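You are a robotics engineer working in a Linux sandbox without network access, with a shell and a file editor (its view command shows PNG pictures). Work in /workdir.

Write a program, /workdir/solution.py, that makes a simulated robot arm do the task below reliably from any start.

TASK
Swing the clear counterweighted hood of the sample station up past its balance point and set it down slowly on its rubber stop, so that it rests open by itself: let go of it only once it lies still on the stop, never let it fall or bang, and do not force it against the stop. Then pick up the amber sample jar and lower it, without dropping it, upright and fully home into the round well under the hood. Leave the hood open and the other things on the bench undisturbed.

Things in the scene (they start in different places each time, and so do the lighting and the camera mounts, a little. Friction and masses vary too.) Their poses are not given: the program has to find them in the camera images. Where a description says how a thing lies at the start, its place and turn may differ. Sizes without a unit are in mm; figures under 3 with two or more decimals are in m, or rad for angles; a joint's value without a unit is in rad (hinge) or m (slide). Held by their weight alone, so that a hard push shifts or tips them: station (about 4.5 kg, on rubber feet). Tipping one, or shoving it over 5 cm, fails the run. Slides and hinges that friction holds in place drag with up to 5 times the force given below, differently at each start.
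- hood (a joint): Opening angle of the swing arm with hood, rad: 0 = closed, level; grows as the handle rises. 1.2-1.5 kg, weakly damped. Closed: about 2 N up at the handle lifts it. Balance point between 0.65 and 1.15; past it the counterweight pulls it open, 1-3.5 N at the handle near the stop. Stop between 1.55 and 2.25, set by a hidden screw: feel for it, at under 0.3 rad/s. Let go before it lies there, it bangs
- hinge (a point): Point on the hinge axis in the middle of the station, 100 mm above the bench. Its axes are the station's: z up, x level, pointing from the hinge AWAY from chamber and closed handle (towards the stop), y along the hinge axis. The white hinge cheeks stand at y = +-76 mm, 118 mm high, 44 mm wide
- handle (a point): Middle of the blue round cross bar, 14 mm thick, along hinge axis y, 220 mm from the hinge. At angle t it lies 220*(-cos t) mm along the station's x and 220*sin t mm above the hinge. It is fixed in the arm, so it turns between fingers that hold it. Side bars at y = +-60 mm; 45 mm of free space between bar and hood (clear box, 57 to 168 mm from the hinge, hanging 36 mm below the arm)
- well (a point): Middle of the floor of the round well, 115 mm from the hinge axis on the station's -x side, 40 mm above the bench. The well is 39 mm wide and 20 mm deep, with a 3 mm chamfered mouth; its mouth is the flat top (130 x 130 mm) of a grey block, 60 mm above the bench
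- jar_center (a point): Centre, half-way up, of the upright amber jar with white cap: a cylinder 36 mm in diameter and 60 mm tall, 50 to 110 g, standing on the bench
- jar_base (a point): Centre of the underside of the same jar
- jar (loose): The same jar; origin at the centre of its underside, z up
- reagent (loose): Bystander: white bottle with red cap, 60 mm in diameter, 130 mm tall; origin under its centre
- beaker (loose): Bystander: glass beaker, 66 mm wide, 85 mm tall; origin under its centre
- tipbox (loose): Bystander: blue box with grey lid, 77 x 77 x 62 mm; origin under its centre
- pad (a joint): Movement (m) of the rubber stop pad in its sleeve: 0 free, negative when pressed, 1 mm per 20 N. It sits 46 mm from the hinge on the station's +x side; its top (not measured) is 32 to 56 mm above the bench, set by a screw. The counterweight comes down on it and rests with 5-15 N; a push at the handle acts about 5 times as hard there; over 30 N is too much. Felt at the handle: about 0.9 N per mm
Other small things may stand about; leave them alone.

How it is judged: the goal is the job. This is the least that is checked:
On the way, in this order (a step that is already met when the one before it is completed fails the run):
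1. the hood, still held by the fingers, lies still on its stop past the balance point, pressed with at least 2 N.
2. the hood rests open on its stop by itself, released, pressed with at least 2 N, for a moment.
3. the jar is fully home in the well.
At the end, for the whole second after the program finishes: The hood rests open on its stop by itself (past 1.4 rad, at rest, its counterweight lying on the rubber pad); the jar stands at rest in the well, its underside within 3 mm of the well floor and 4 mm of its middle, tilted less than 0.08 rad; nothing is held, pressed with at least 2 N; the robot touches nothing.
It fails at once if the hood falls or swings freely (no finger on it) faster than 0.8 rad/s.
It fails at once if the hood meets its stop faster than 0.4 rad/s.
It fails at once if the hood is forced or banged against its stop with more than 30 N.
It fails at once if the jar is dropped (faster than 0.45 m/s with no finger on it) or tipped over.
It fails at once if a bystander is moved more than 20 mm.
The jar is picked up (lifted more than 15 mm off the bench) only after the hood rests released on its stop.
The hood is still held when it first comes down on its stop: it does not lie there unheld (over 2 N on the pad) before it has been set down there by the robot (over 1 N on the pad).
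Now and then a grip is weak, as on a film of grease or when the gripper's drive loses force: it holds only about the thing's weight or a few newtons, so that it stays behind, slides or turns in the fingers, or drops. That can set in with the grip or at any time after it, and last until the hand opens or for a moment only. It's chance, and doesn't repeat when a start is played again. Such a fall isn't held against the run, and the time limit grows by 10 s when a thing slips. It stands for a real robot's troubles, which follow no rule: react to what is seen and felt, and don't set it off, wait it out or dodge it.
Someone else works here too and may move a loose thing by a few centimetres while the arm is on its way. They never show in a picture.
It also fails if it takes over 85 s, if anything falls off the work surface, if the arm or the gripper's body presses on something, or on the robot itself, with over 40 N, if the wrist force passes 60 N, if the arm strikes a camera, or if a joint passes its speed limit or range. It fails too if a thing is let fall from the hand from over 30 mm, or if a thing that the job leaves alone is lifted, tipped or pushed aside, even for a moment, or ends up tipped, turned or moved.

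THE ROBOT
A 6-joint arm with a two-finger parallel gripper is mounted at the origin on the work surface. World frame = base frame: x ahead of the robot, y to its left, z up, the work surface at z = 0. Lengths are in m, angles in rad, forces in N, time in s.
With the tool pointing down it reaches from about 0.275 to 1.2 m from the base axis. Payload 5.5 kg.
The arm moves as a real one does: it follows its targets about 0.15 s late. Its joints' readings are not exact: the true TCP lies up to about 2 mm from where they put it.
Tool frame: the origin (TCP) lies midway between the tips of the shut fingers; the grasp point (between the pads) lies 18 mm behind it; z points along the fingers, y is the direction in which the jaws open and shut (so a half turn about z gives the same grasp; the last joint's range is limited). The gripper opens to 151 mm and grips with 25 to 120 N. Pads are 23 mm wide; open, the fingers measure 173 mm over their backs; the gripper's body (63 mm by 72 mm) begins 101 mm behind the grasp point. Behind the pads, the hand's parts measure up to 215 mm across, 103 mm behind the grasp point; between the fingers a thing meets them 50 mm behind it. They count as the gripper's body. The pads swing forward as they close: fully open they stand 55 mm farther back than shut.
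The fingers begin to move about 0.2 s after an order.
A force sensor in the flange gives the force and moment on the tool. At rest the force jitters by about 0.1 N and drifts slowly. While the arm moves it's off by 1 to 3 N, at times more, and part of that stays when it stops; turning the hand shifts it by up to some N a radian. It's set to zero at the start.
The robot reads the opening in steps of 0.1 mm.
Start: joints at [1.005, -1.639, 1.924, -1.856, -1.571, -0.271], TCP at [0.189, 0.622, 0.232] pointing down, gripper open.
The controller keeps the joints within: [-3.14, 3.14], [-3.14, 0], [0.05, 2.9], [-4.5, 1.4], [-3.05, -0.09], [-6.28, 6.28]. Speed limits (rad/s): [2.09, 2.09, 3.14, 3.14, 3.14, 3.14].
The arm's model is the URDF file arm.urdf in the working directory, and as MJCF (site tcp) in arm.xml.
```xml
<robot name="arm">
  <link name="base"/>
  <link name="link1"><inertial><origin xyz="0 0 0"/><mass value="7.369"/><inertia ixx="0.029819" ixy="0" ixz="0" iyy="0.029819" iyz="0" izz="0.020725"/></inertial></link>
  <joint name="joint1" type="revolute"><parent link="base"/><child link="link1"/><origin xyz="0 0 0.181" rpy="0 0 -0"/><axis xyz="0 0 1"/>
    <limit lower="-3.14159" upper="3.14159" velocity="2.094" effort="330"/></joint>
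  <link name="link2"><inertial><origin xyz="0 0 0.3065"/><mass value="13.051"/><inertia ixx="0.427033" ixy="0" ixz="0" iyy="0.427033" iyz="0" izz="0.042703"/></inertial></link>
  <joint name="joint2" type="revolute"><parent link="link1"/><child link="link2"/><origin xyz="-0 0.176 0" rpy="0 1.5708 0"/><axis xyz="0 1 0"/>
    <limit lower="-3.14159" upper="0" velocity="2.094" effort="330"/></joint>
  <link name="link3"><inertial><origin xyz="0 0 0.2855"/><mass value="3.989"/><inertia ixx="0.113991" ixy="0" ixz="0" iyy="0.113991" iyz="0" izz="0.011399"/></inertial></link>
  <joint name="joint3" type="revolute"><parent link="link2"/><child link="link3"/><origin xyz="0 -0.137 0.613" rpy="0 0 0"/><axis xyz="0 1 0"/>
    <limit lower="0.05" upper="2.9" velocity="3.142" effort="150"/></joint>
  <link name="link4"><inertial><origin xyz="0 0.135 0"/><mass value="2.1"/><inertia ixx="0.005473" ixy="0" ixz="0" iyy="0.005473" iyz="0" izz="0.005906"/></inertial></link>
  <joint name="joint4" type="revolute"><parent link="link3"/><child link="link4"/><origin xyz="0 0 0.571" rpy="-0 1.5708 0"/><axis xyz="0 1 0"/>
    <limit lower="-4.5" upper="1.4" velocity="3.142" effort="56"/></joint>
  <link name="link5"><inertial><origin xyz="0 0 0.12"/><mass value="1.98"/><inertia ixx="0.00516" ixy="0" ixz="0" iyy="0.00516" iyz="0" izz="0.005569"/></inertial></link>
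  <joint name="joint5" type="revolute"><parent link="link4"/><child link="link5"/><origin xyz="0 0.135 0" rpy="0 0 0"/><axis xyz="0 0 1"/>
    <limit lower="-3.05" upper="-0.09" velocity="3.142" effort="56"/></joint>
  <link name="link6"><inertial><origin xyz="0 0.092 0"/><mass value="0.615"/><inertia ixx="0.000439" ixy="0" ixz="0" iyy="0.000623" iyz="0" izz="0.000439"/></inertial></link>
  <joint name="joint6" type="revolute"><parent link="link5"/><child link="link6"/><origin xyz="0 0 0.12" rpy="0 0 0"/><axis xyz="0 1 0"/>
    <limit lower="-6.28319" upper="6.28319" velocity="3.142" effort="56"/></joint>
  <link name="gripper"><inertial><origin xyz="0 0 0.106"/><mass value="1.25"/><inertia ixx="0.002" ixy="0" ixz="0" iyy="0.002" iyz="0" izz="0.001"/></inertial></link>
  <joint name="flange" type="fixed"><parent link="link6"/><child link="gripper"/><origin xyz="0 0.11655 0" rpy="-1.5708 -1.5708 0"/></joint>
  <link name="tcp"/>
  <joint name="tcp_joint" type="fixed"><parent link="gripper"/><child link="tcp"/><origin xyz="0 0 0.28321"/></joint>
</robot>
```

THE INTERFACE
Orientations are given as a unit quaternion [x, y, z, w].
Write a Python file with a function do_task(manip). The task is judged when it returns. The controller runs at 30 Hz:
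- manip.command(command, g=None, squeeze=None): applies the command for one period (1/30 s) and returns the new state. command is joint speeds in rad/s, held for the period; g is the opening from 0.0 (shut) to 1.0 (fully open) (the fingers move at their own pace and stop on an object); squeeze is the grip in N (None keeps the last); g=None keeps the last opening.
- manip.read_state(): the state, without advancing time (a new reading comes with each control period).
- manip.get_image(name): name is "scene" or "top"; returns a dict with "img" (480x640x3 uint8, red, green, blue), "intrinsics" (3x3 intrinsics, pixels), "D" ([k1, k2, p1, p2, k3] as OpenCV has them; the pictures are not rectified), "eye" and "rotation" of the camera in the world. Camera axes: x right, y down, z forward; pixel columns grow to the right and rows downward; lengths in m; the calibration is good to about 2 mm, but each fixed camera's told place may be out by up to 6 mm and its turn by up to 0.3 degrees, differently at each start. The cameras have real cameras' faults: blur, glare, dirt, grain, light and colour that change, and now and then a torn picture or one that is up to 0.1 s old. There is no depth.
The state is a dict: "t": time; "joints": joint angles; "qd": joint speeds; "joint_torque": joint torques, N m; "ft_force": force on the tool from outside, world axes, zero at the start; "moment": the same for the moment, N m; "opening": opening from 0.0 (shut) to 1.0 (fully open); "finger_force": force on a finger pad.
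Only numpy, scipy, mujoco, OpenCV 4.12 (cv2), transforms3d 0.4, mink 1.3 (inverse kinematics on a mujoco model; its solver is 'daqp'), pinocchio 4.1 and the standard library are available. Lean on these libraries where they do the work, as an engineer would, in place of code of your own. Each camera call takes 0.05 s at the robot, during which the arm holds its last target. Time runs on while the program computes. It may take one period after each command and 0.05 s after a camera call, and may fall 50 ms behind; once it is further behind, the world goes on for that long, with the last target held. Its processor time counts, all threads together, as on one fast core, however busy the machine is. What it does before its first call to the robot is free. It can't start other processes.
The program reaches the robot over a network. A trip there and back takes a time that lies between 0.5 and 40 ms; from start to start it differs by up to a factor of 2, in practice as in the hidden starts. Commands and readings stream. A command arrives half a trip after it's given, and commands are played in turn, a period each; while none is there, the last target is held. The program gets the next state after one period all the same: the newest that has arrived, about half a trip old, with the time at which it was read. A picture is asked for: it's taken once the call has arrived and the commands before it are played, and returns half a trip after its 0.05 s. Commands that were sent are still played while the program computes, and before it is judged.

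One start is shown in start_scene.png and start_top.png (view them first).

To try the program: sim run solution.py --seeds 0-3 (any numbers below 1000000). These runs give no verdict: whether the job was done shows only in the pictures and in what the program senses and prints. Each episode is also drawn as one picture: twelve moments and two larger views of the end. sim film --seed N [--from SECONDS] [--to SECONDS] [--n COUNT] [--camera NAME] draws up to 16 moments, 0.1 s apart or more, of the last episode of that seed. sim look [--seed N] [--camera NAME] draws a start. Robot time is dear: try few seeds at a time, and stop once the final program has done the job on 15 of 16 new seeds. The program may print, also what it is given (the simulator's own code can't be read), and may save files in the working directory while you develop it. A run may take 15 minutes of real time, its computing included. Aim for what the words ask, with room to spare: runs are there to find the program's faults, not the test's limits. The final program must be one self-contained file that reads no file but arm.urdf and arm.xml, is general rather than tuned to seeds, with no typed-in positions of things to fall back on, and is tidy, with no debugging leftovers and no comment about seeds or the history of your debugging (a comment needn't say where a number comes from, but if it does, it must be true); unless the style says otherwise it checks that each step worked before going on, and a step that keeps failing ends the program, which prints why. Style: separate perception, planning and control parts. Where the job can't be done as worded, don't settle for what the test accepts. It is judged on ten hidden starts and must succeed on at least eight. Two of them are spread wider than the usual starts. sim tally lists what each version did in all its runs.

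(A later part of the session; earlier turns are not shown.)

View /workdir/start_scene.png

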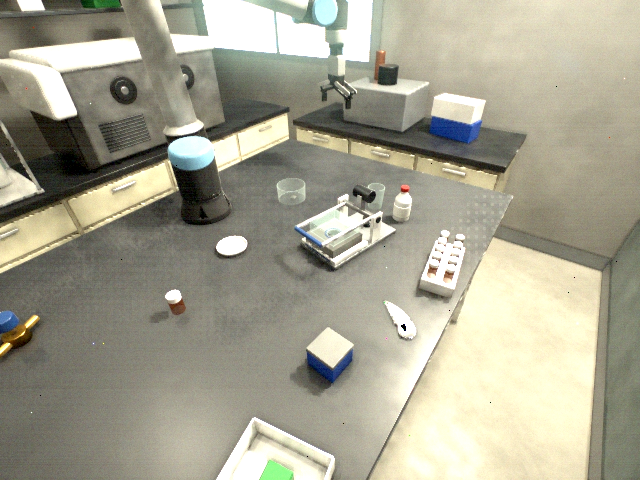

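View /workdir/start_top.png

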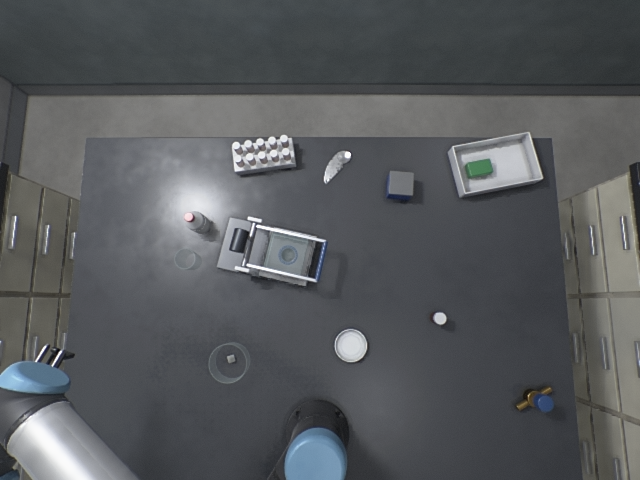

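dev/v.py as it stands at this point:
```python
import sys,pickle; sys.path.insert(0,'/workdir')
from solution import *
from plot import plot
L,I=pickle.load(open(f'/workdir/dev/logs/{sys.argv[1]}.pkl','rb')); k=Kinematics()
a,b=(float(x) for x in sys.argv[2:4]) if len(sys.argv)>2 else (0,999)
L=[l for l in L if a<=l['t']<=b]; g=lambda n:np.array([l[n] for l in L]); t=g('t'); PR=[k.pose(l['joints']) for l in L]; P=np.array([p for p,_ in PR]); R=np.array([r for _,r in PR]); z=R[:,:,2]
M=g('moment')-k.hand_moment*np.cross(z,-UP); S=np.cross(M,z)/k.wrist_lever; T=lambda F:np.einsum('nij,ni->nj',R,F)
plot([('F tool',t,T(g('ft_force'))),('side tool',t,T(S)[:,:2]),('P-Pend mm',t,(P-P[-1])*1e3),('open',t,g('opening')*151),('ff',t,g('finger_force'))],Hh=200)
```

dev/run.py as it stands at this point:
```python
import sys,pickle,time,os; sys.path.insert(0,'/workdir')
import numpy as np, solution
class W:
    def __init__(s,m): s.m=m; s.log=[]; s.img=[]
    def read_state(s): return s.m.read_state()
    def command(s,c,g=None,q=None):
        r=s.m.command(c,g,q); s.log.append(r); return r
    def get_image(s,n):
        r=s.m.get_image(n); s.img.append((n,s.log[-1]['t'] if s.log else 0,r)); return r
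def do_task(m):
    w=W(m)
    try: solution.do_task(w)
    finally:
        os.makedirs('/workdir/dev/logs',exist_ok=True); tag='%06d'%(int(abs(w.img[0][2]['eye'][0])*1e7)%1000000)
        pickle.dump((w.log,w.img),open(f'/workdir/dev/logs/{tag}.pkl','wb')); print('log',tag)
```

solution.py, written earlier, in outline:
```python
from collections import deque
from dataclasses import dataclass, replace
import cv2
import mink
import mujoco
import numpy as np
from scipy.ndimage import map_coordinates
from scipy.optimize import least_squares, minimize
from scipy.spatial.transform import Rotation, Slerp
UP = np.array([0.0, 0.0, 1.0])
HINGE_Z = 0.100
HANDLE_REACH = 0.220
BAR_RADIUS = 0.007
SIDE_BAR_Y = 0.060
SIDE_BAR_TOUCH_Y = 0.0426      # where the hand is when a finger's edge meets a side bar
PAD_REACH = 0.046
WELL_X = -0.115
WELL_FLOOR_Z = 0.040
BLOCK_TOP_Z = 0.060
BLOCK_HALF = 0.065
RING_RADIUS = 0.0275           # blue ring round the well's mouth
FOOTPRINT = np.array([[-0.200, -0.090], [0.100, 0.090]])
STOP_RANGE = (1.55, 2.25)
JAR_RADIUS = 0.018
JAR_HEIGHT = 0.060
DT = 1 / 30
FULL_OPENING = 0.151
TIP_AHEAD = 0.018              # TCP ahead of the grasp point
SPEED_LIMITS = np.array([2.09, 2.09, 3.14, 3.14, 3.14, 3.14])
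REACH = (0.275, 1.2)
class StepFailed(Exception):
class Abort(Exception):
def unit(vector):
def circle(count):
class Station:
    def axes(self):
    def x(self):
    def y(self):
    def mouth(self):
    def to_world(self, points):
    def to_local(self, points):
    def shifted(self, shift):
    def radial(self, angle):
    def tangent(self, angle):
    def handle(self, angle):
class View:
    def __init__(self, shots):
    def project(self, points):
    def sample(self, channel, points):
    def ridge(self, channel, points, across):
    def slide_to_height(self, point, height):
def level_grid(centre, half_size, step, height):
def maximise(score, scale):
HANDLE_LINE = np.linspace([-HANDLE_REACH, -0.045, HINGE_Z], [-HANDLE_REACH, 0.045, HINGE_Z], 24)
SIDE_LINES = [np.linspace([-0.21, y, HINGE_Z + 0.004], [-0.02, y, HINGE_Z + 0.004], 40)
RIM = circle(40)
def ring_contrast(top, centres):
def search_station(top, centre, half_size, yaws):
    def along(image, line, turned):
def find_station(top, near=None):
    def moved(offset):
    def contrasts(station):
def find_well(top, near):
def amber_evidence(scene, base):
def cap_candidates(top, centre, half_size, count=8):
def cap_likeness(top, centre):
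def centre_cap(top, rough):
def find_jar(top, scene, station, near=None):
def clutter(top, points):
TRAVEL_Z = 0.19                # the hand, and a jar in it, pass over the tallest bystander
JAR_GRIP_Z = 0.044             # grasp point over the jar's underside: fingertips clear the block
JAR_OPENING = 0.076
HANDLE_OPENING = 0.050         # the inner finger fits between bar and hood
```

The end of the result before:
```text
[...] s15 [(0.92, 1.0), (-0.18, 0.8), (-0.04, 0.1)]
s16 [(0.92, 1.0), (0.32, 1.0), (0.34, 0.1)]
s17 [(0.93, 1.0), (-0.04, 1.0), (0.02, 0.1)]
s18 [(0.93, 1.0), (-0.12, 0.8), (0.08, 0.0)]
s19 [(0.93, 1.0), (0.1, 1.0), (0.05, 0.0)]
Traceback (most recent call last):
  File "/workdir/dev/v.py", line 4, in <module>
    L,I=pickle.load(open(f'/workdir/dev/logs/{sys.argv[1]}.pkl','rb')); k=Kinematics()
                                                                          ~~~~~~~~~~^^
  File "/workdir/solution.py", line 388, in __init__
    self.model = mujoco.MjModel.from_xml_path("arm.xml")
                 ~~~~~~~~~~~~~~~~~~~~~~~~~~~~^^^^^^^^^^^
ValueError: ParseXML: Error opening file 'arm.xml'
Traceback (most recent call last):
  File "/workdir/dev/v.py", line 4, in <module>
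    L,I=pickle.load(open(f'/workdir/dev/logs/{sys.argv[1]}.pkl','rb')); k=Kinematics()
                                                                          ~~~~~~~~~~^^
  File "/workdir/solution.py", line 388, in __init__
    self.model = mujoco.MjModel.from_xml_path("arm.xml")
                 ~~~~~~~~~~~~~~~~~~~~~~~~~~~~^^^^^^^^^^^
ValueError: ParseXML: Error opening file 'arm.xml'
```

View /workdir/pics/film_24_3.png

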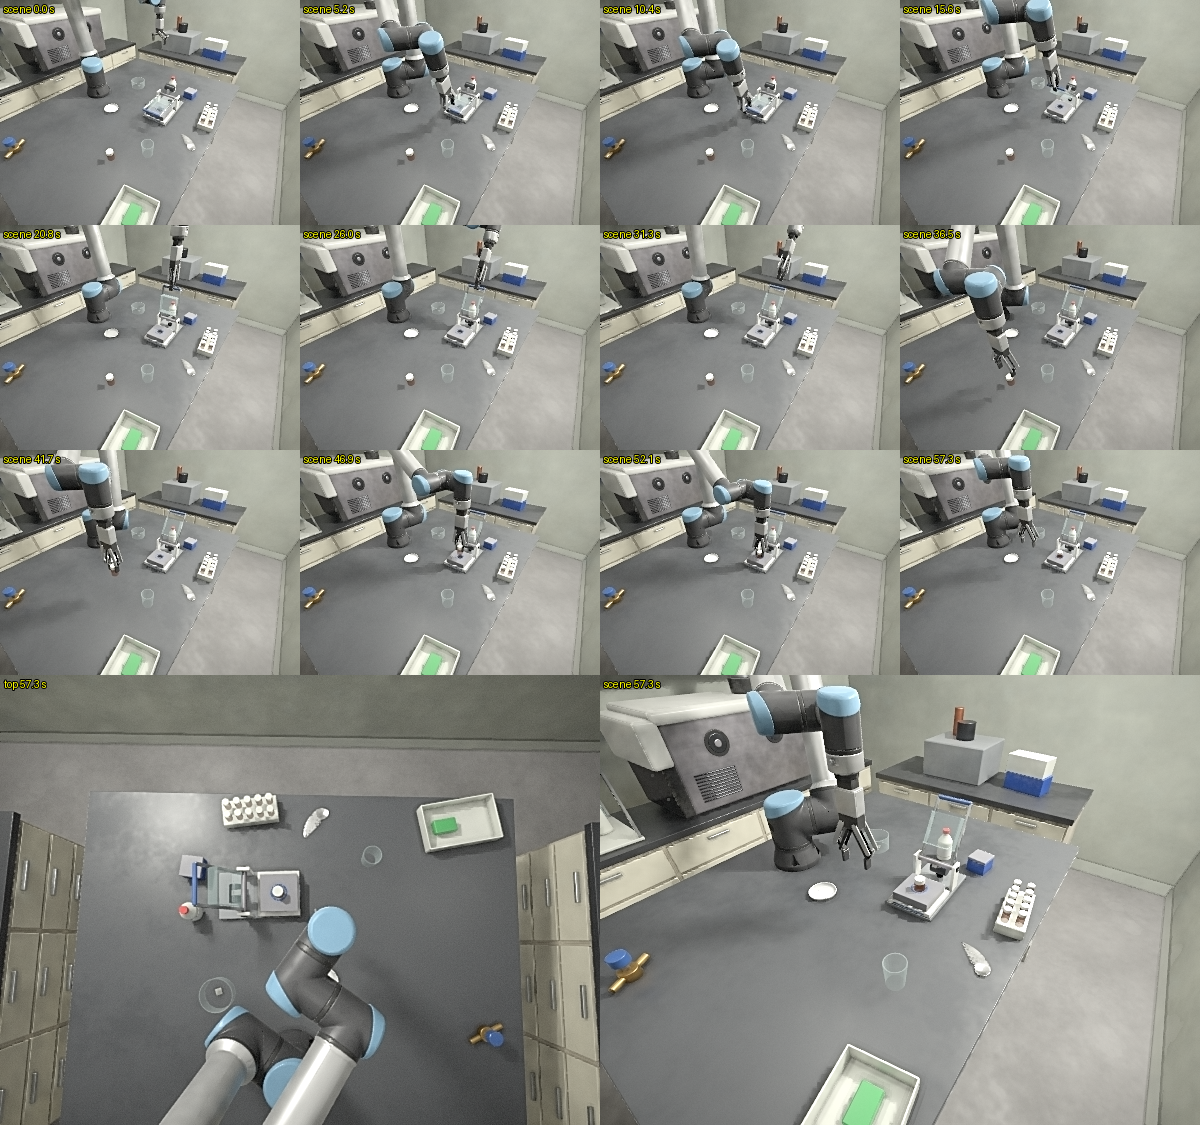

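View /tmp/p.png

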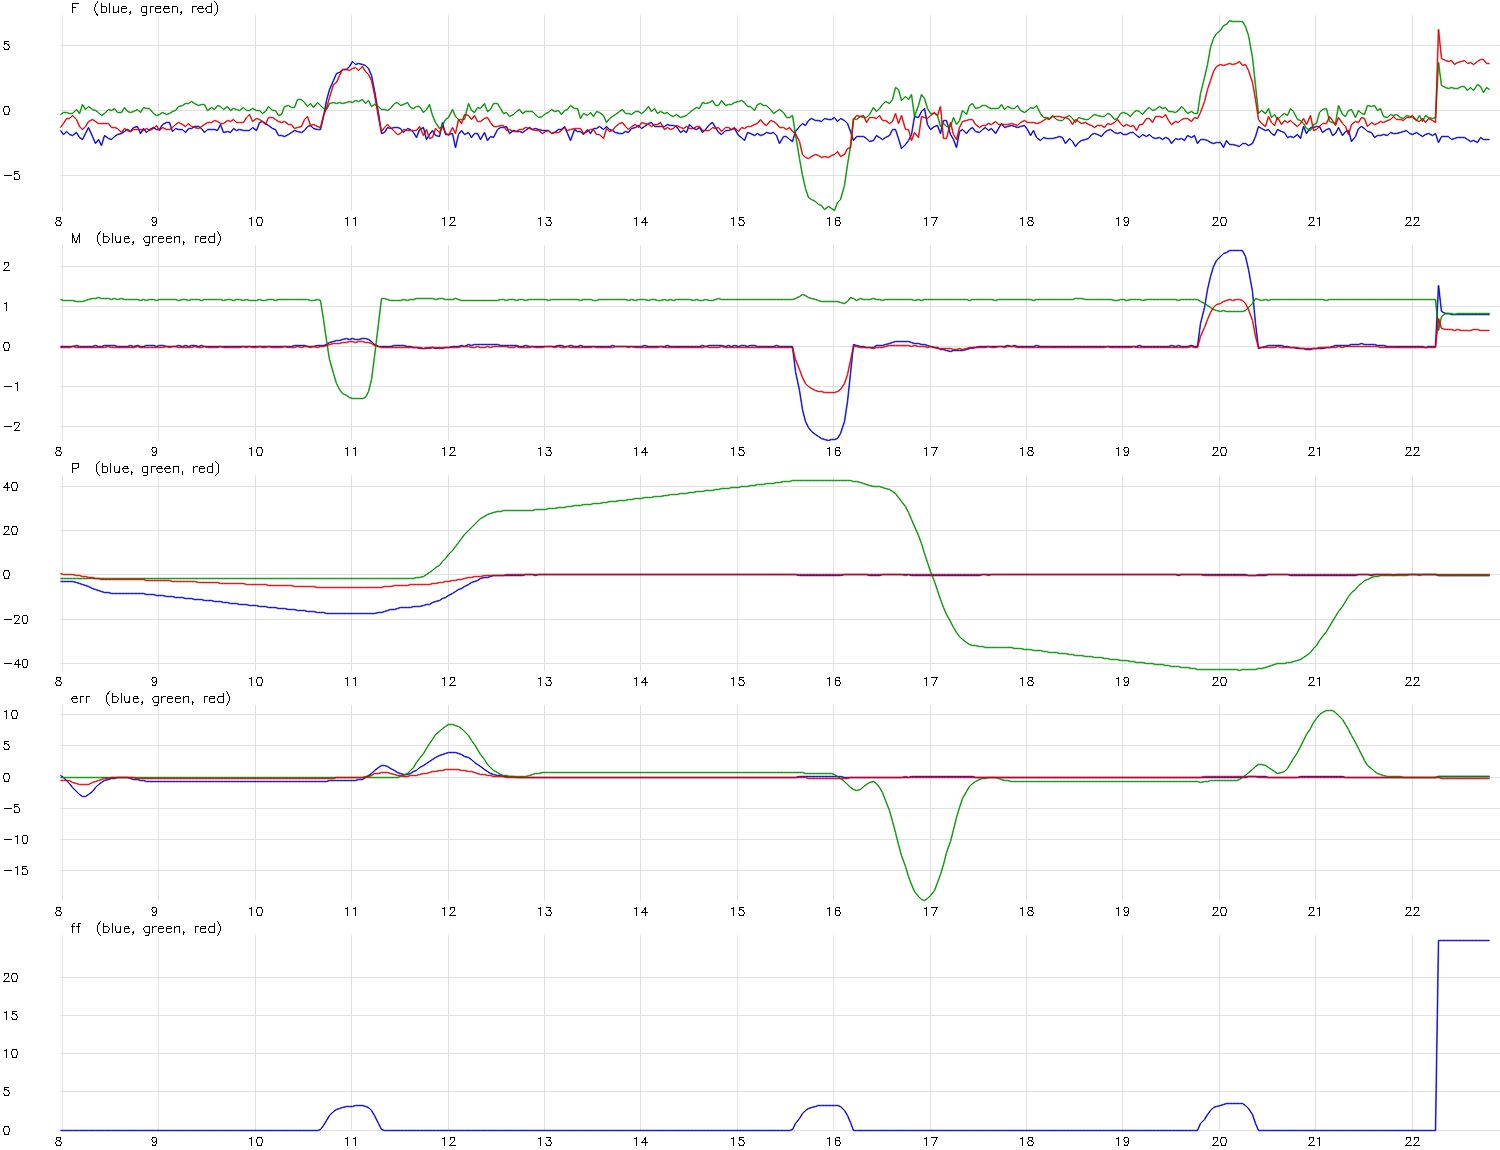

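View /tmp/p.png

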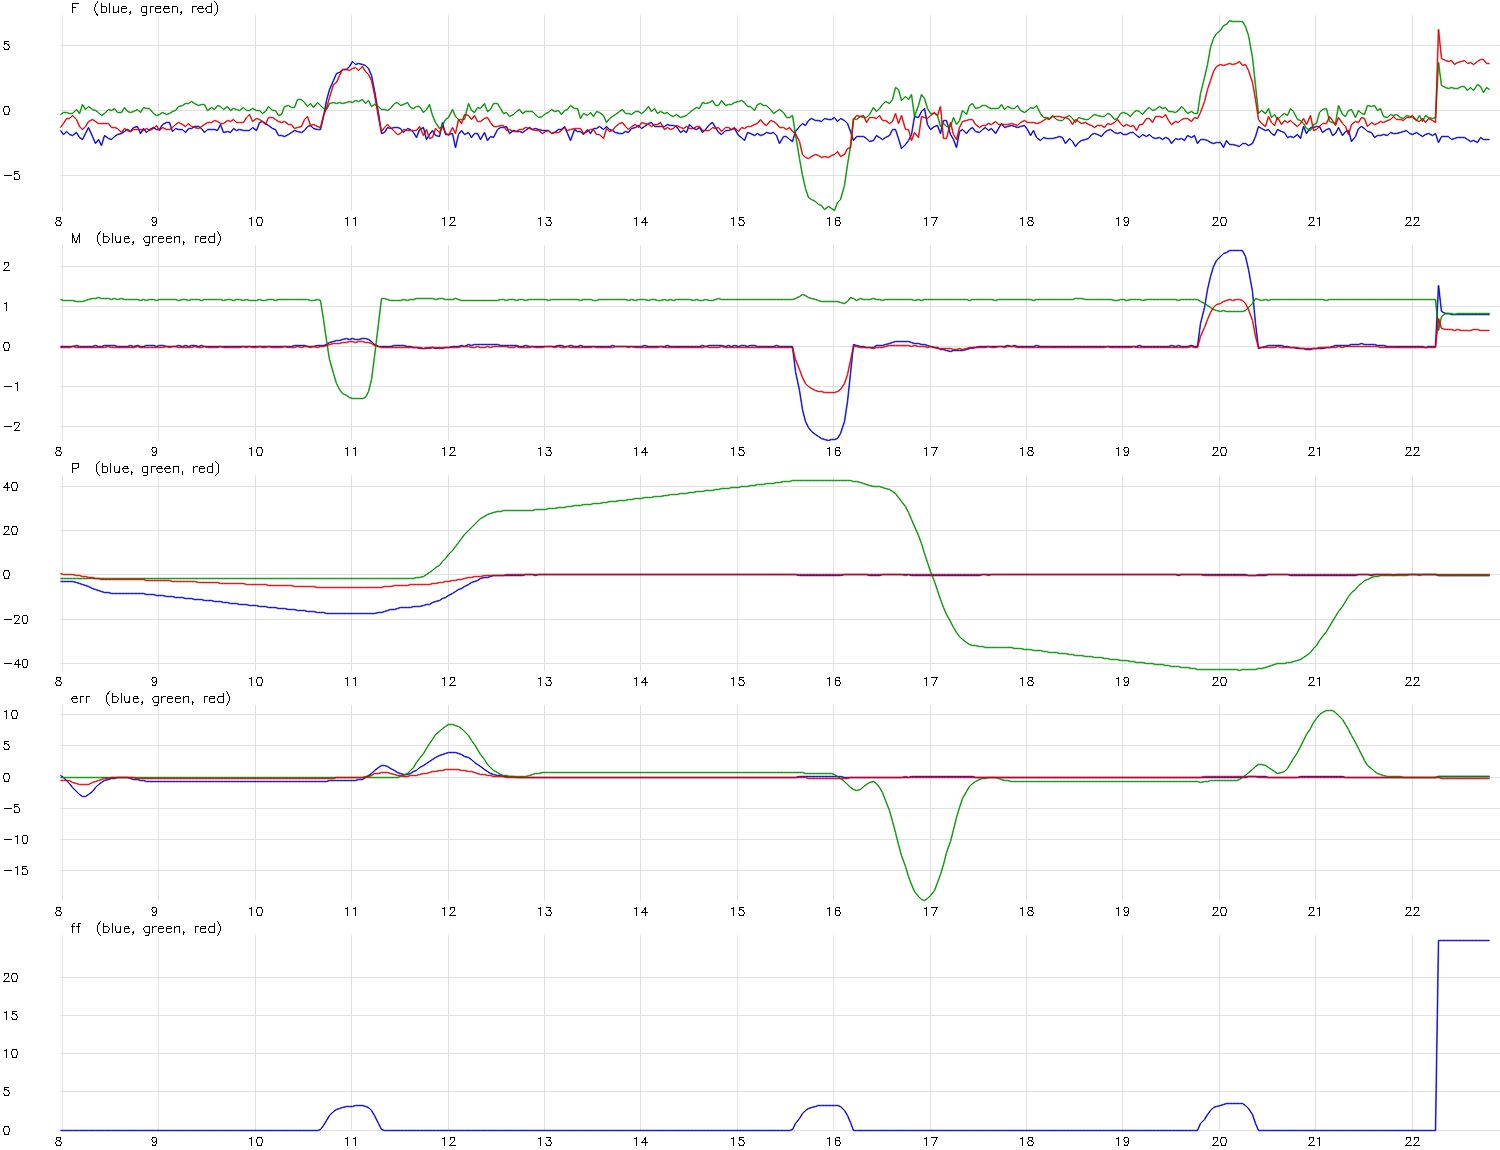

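```bash
cd /workdir; python dev/v.py 126609 5 31; cp /tmp/p.png /tmp/q.png; python dev/v.py 126609 44 53; sim run dev/run.py --seeds 10-13
```

View /tmp/q.png

View /tmp/p.png

```text
seed 10: ran (50.01 s, 0.5 s of it while the program computed)
  peaks (forces smoothed over 0.04 s; joint_speed as a share of its limit): {'wrist_N': 9.75, 'joint_speed': 0.79}
  printed:
    [  0.0 s] station at [0.548 0.023], yaw 1.36
    [ 12.2 s] camera error by touch: [1.7 1.1] mm
    [ 25.8 s] hood on its stop at 1.860 rad, with 9.1 N
    [ 28.1 s] hood rests open
    [ 30.9 s] jar at [ 0.42  -0.196  0.   ]
    [ 36.5 s] well seen [-0.8 -0.3] mm from where it was
    [ 44.8 s] jar home at a height of 40.7 mm, [-0.1 -0.1] mm from the aim
    [ 48.2 s] jar seen 1.0 mm from the well's middle
    [ 48.2 s] done
    log 250085
seed 11: stopped at 81.99 s: the program stopped with an error, or used up its computing time (81.99 s, 0.47 s of it while the program computed)
  peaks (forces smoothed over 0.04 s; joint_speed as a share of its limit): {'wrist_N': 9.14, 'joint_speed': 0.66}
  printed:
    Traceback (most recent call last):
      File "/workdir/dev/run.py", line 15, in do_task
        pickle.dump((w.log,w.img),open(f'/workdir/dev/logs/{tag}.pkl','wb')); print('log',tag)
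        ~~~~~~~~~~~^^^^^^^^^^^^^^^^^^^^^^^^^^^^^^^^^^^^^^^^^^^^^^^^^^^^^^^^^
    OSError: [Errno 27] File too large
    [  0.0 s] station at [0.631 0.011], yaw 1.29
    [ 11.5 s] camera error by touch: [-4.8  1.1] mm
    [ 27.2 s] hood on its stop at 2.006 rad, with 7.6 N
    [ 29.5 s] hood rests open
    [ 33.0 s] jar at [ 0.445 -0.324  0.   ]
    [ 40.9 s] well seen [-0.1 -0.3] mm from where it was
    [ 49.6 s] jar home at a height of 40.7 mm, [-0.1 -0.1] mm from the aim
    [ 53.2 s] no upright jar is to be seen
    [ 58.2 s] no upright jar is to be seen
    [ 62.5 s] jar at [ 0.603 -0.099  0.04 ]
    [ 69.2 s] well seen [ 0.3 -0.1] mm from where it was
    [ 77.9 s] jar home at a height of 40.3 mm, [-0.  -0.2] mm from the aim
    [ 81.5 s] jar seen 1.1 mm from the well's middle
    [ 81.5 s] done
seed 12: ran (52.8 s, 0.52 s of it while the program computed)
  peaks (forces smoothed over 0.04 s; joint_speed as a share of its limit): {'wrist_N': 9.81, 'joint_speed': 0.64}
  printed:
    [  0.0 s] station at [0.619 0.058], yaw 1.37
    [ 12.7 s] camera error by touch: [2.5 6.8] mm
    [ 27.5 s] hood on its stop at 1.944 rad, with 5.8 N
    [ 29.8 s] hood rests open
    [ 33.0 s] jar at [ 0.46  -0.226  0.   ]
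    [ 38.8 s] well seen [-0.8 -1.8] mm from where it was
    [ 47.4 s] jar home at a height of 40.7 mm, [ 0.2 -0. ] mm from the aim
    [ 51.0 s] jar seen 1.0 mm from the well's middle
    [ 51.0 s] done
    log 077897
seed 13: ran (68.83 s, 0.58 s of it while the program computed)
  peaks (forces smoothed over 0.04 s; joint_speed as a share of its limit): {'wrist_N': 33.25, 'joint_speed': 0.79}; upsets: ['station was moved 32 mm at 5.4 s']
  printed:
    [  0.0 s] station at [0.616 0.01 ], yaw 1.43
    [  6.3 s] the hand ran into something
    [ 17.1 s] camera error by touch: [6.  2.3] mm
    [ 17.8 s] the hand ran into something
    [ 28.0 s] camera error by touch: [5.9 2.5] mm
    [ 44.1 s] hood on its stop at 2.042 rad, with 9.5 N
    [ 46.4 s] hood rests open
    [ 49.3 s] jar at [ 0.542 -0.228  0.   ]
    [ 55.4 s] well seen [0.1 0.7] mm from where it was
    [ 63.6 s] jar home at a height of 40.6 mm, [ 0.1 -0.2] mm from the aim
    [ 67.1 s] jar seen 0.6 mm from the well's middle
    [ 67.1 s] done
    log 224891
seed 10 drawn, picture: /workdir/pics/film_28_10.png
seed 11 drawn, picture: /workdir/pics/film_28_11.png
seed 12 drawn, picture: /workdir/pics/film_28_12.png
seed 13 drawn, picture: /workdir/pics/film_28_13.png
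4 run
```

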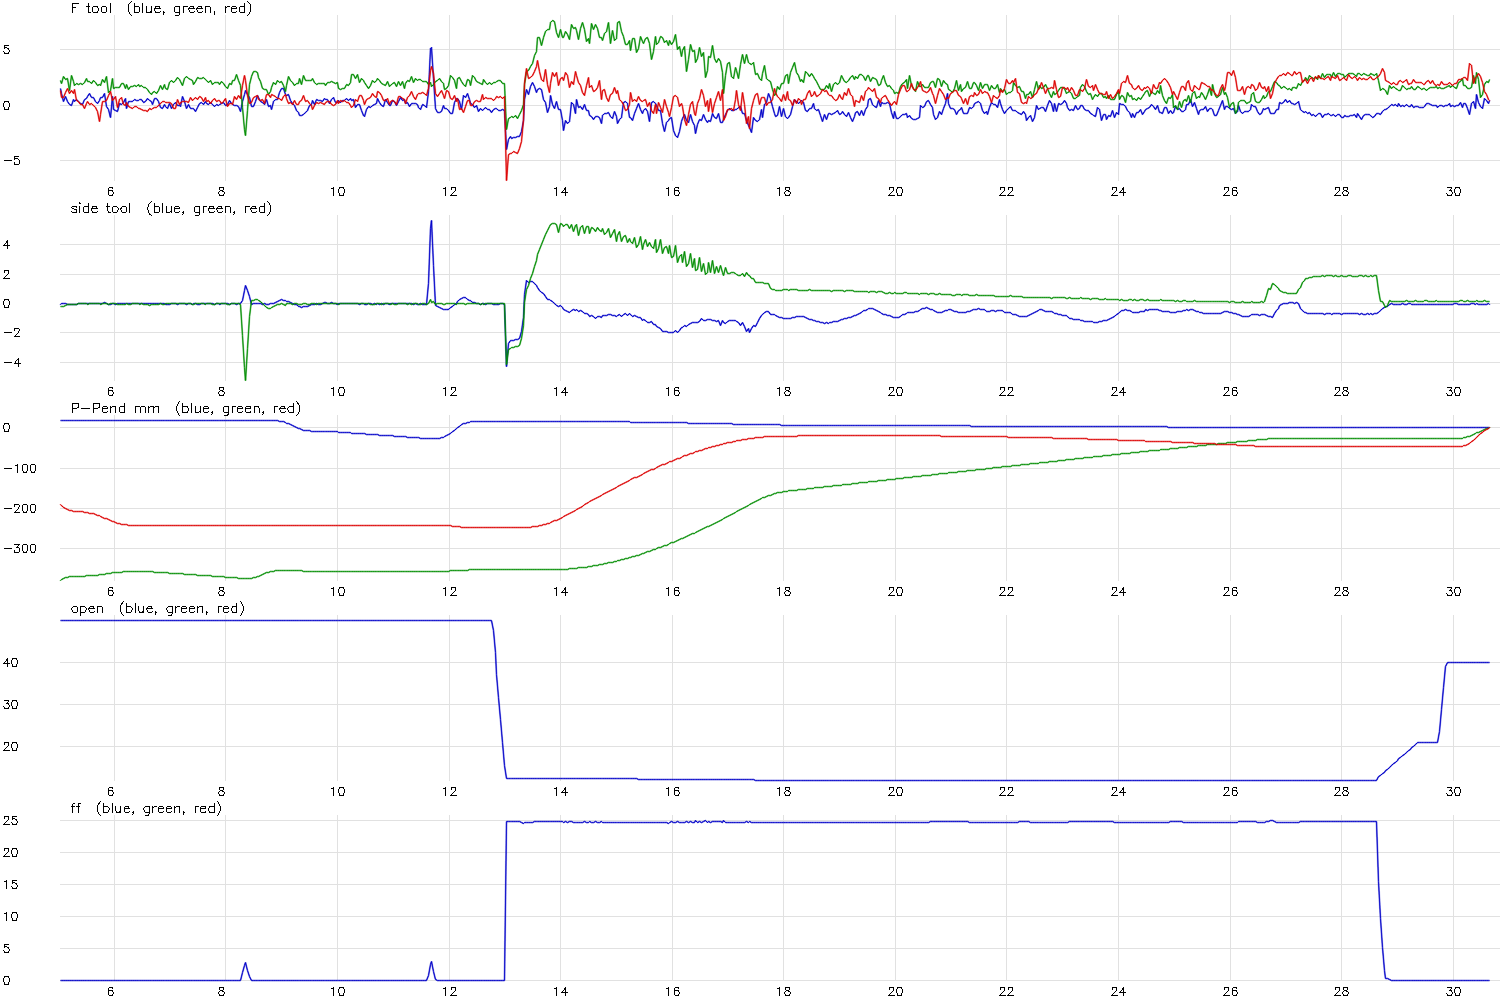

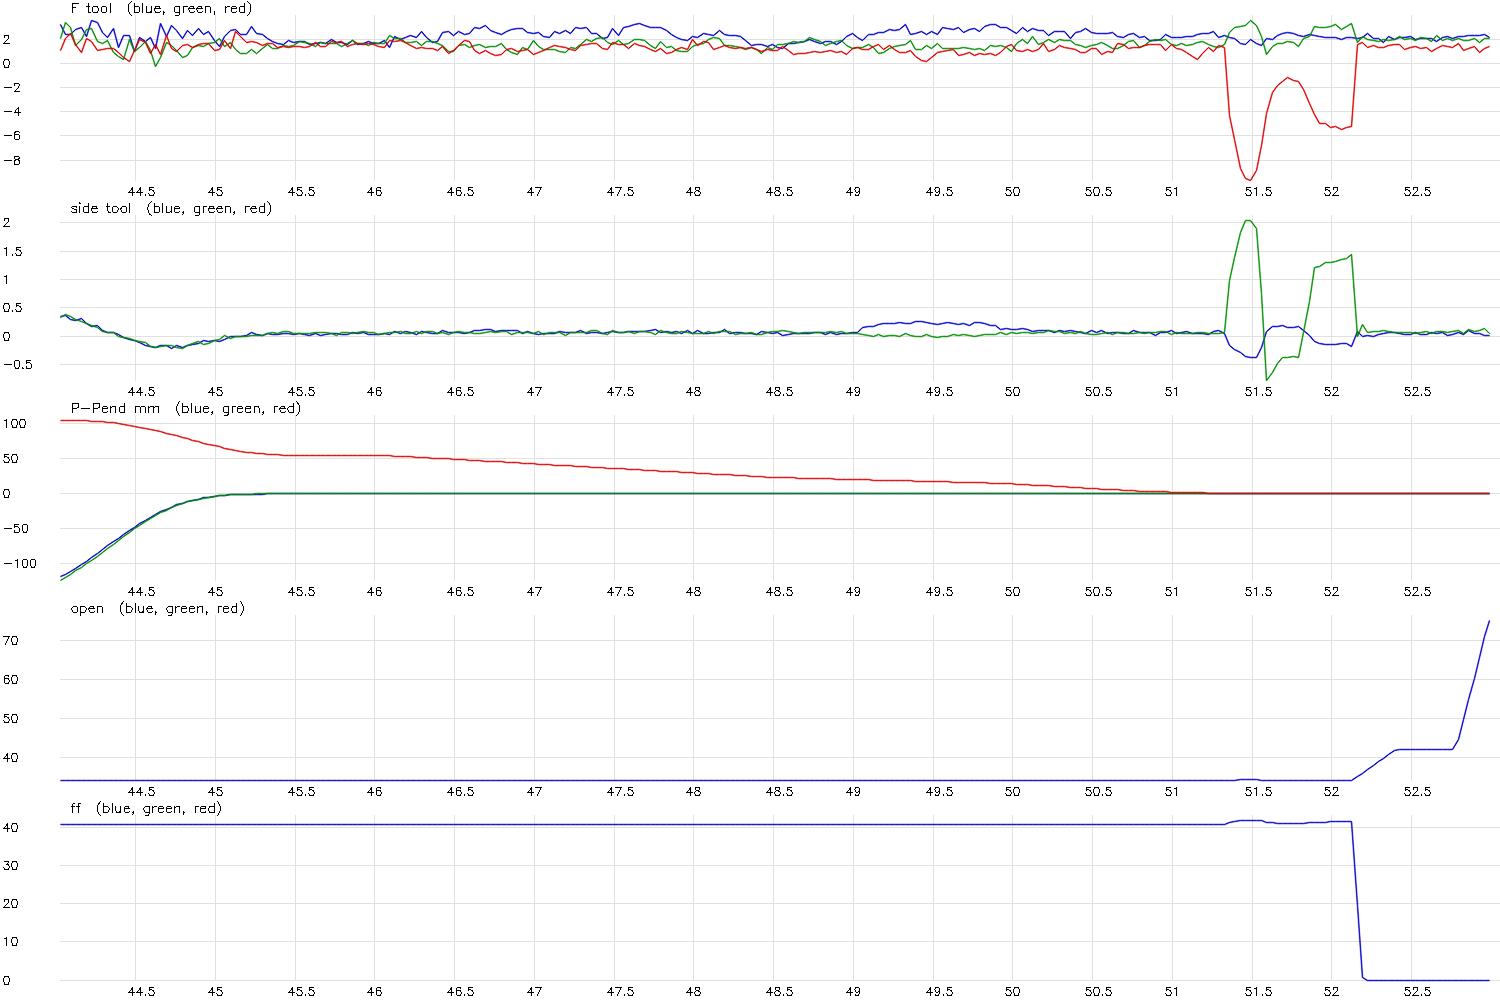

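```bash
cd /workdir; python dev/v.py 224891 3.5 19; python - <<'E'
import pickle
from solution import *
k=Kinematics()
for tag,t0,st in (('224891',5.4,Station(np.array([.616,.01,0]),1.43)),('126609',2.8,Station(np.array([.578,.153,0]),1.61))):
    L,I=pickle.load(open(f'dev/logs/{tag}.pkl','rb'))
    for l in L:
        if abs(l['t']-t0)<.11: print(round(l['t'],2),st.to_local(k.pose(l['joints'])[0]).round(3))
    print([(n,round(t,1)) for n,t,_ in I][::3])
L,I=pickle.load(open(f'dev/logs/224891.pkl','rb'))
ims=[I[i][2]['img'][150:330,260:460,::-1] for i in (0,5,10,15)]
cv2.imwrite('/tmp/b.png',cv2.resize(np.hstack(ims),None,fx=2.4,fy=2.4,interpolation=cv2.INTER_CUBIC))
E
sim film --seed 13 --from 16.6 --to 18.2 --n 4
```

View /tmp/p.png

View /tmp/b.png

```text
5.29 [-0.247  0.001  0.165]
5.33 [-0.244  0.001  0.16 ]
5.36 [-0.241  0.001  0.156]
5.39 [-0.239  0.001  0.151]
5.42 [-0.237  0.001  0.147]
5.46 [-0.235  0.001  0.144]
5.49 [-0.234  0.001  0.141]
[('top', 0), ('top', 0), ('top', 4.2), ('top', 4.2), ('top', 8.5), ('top', 20.2), ('top', 20.2), ('top', 46.4), ('scene', 46.4), ('top', 49.3), ('top', 49.3), ('scene', 49.3), ('top', 55.4), ('top', 67.1), ('top', 67.1), ('scene', 67.1)]
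2.71 [-0.054  0.054  0.305]
2.74 [-0.07  0.05  0.3 ]
2.77 [-0.086  0.045  0.295]
2.81 [-0.101  0.041  0.291]
2.84 [-0.115  0.036  0.286]
2.88 [-0.129  0.033  0.281]
2.91 [-0.143  0.029  0.276]
[('top', 0), ('top', 0), ('top', 3.9), ('top', 3.9), ('top', 30.7), ('scene', 30.7), ('top', 35.0), ('scene', 35.0), ('top', 43.2), ('top', 43.2), ('top', 55.5), ('top', 55.5), ('scene', 55.5)]
picture: /workdir/pics/part_1_13.png
```

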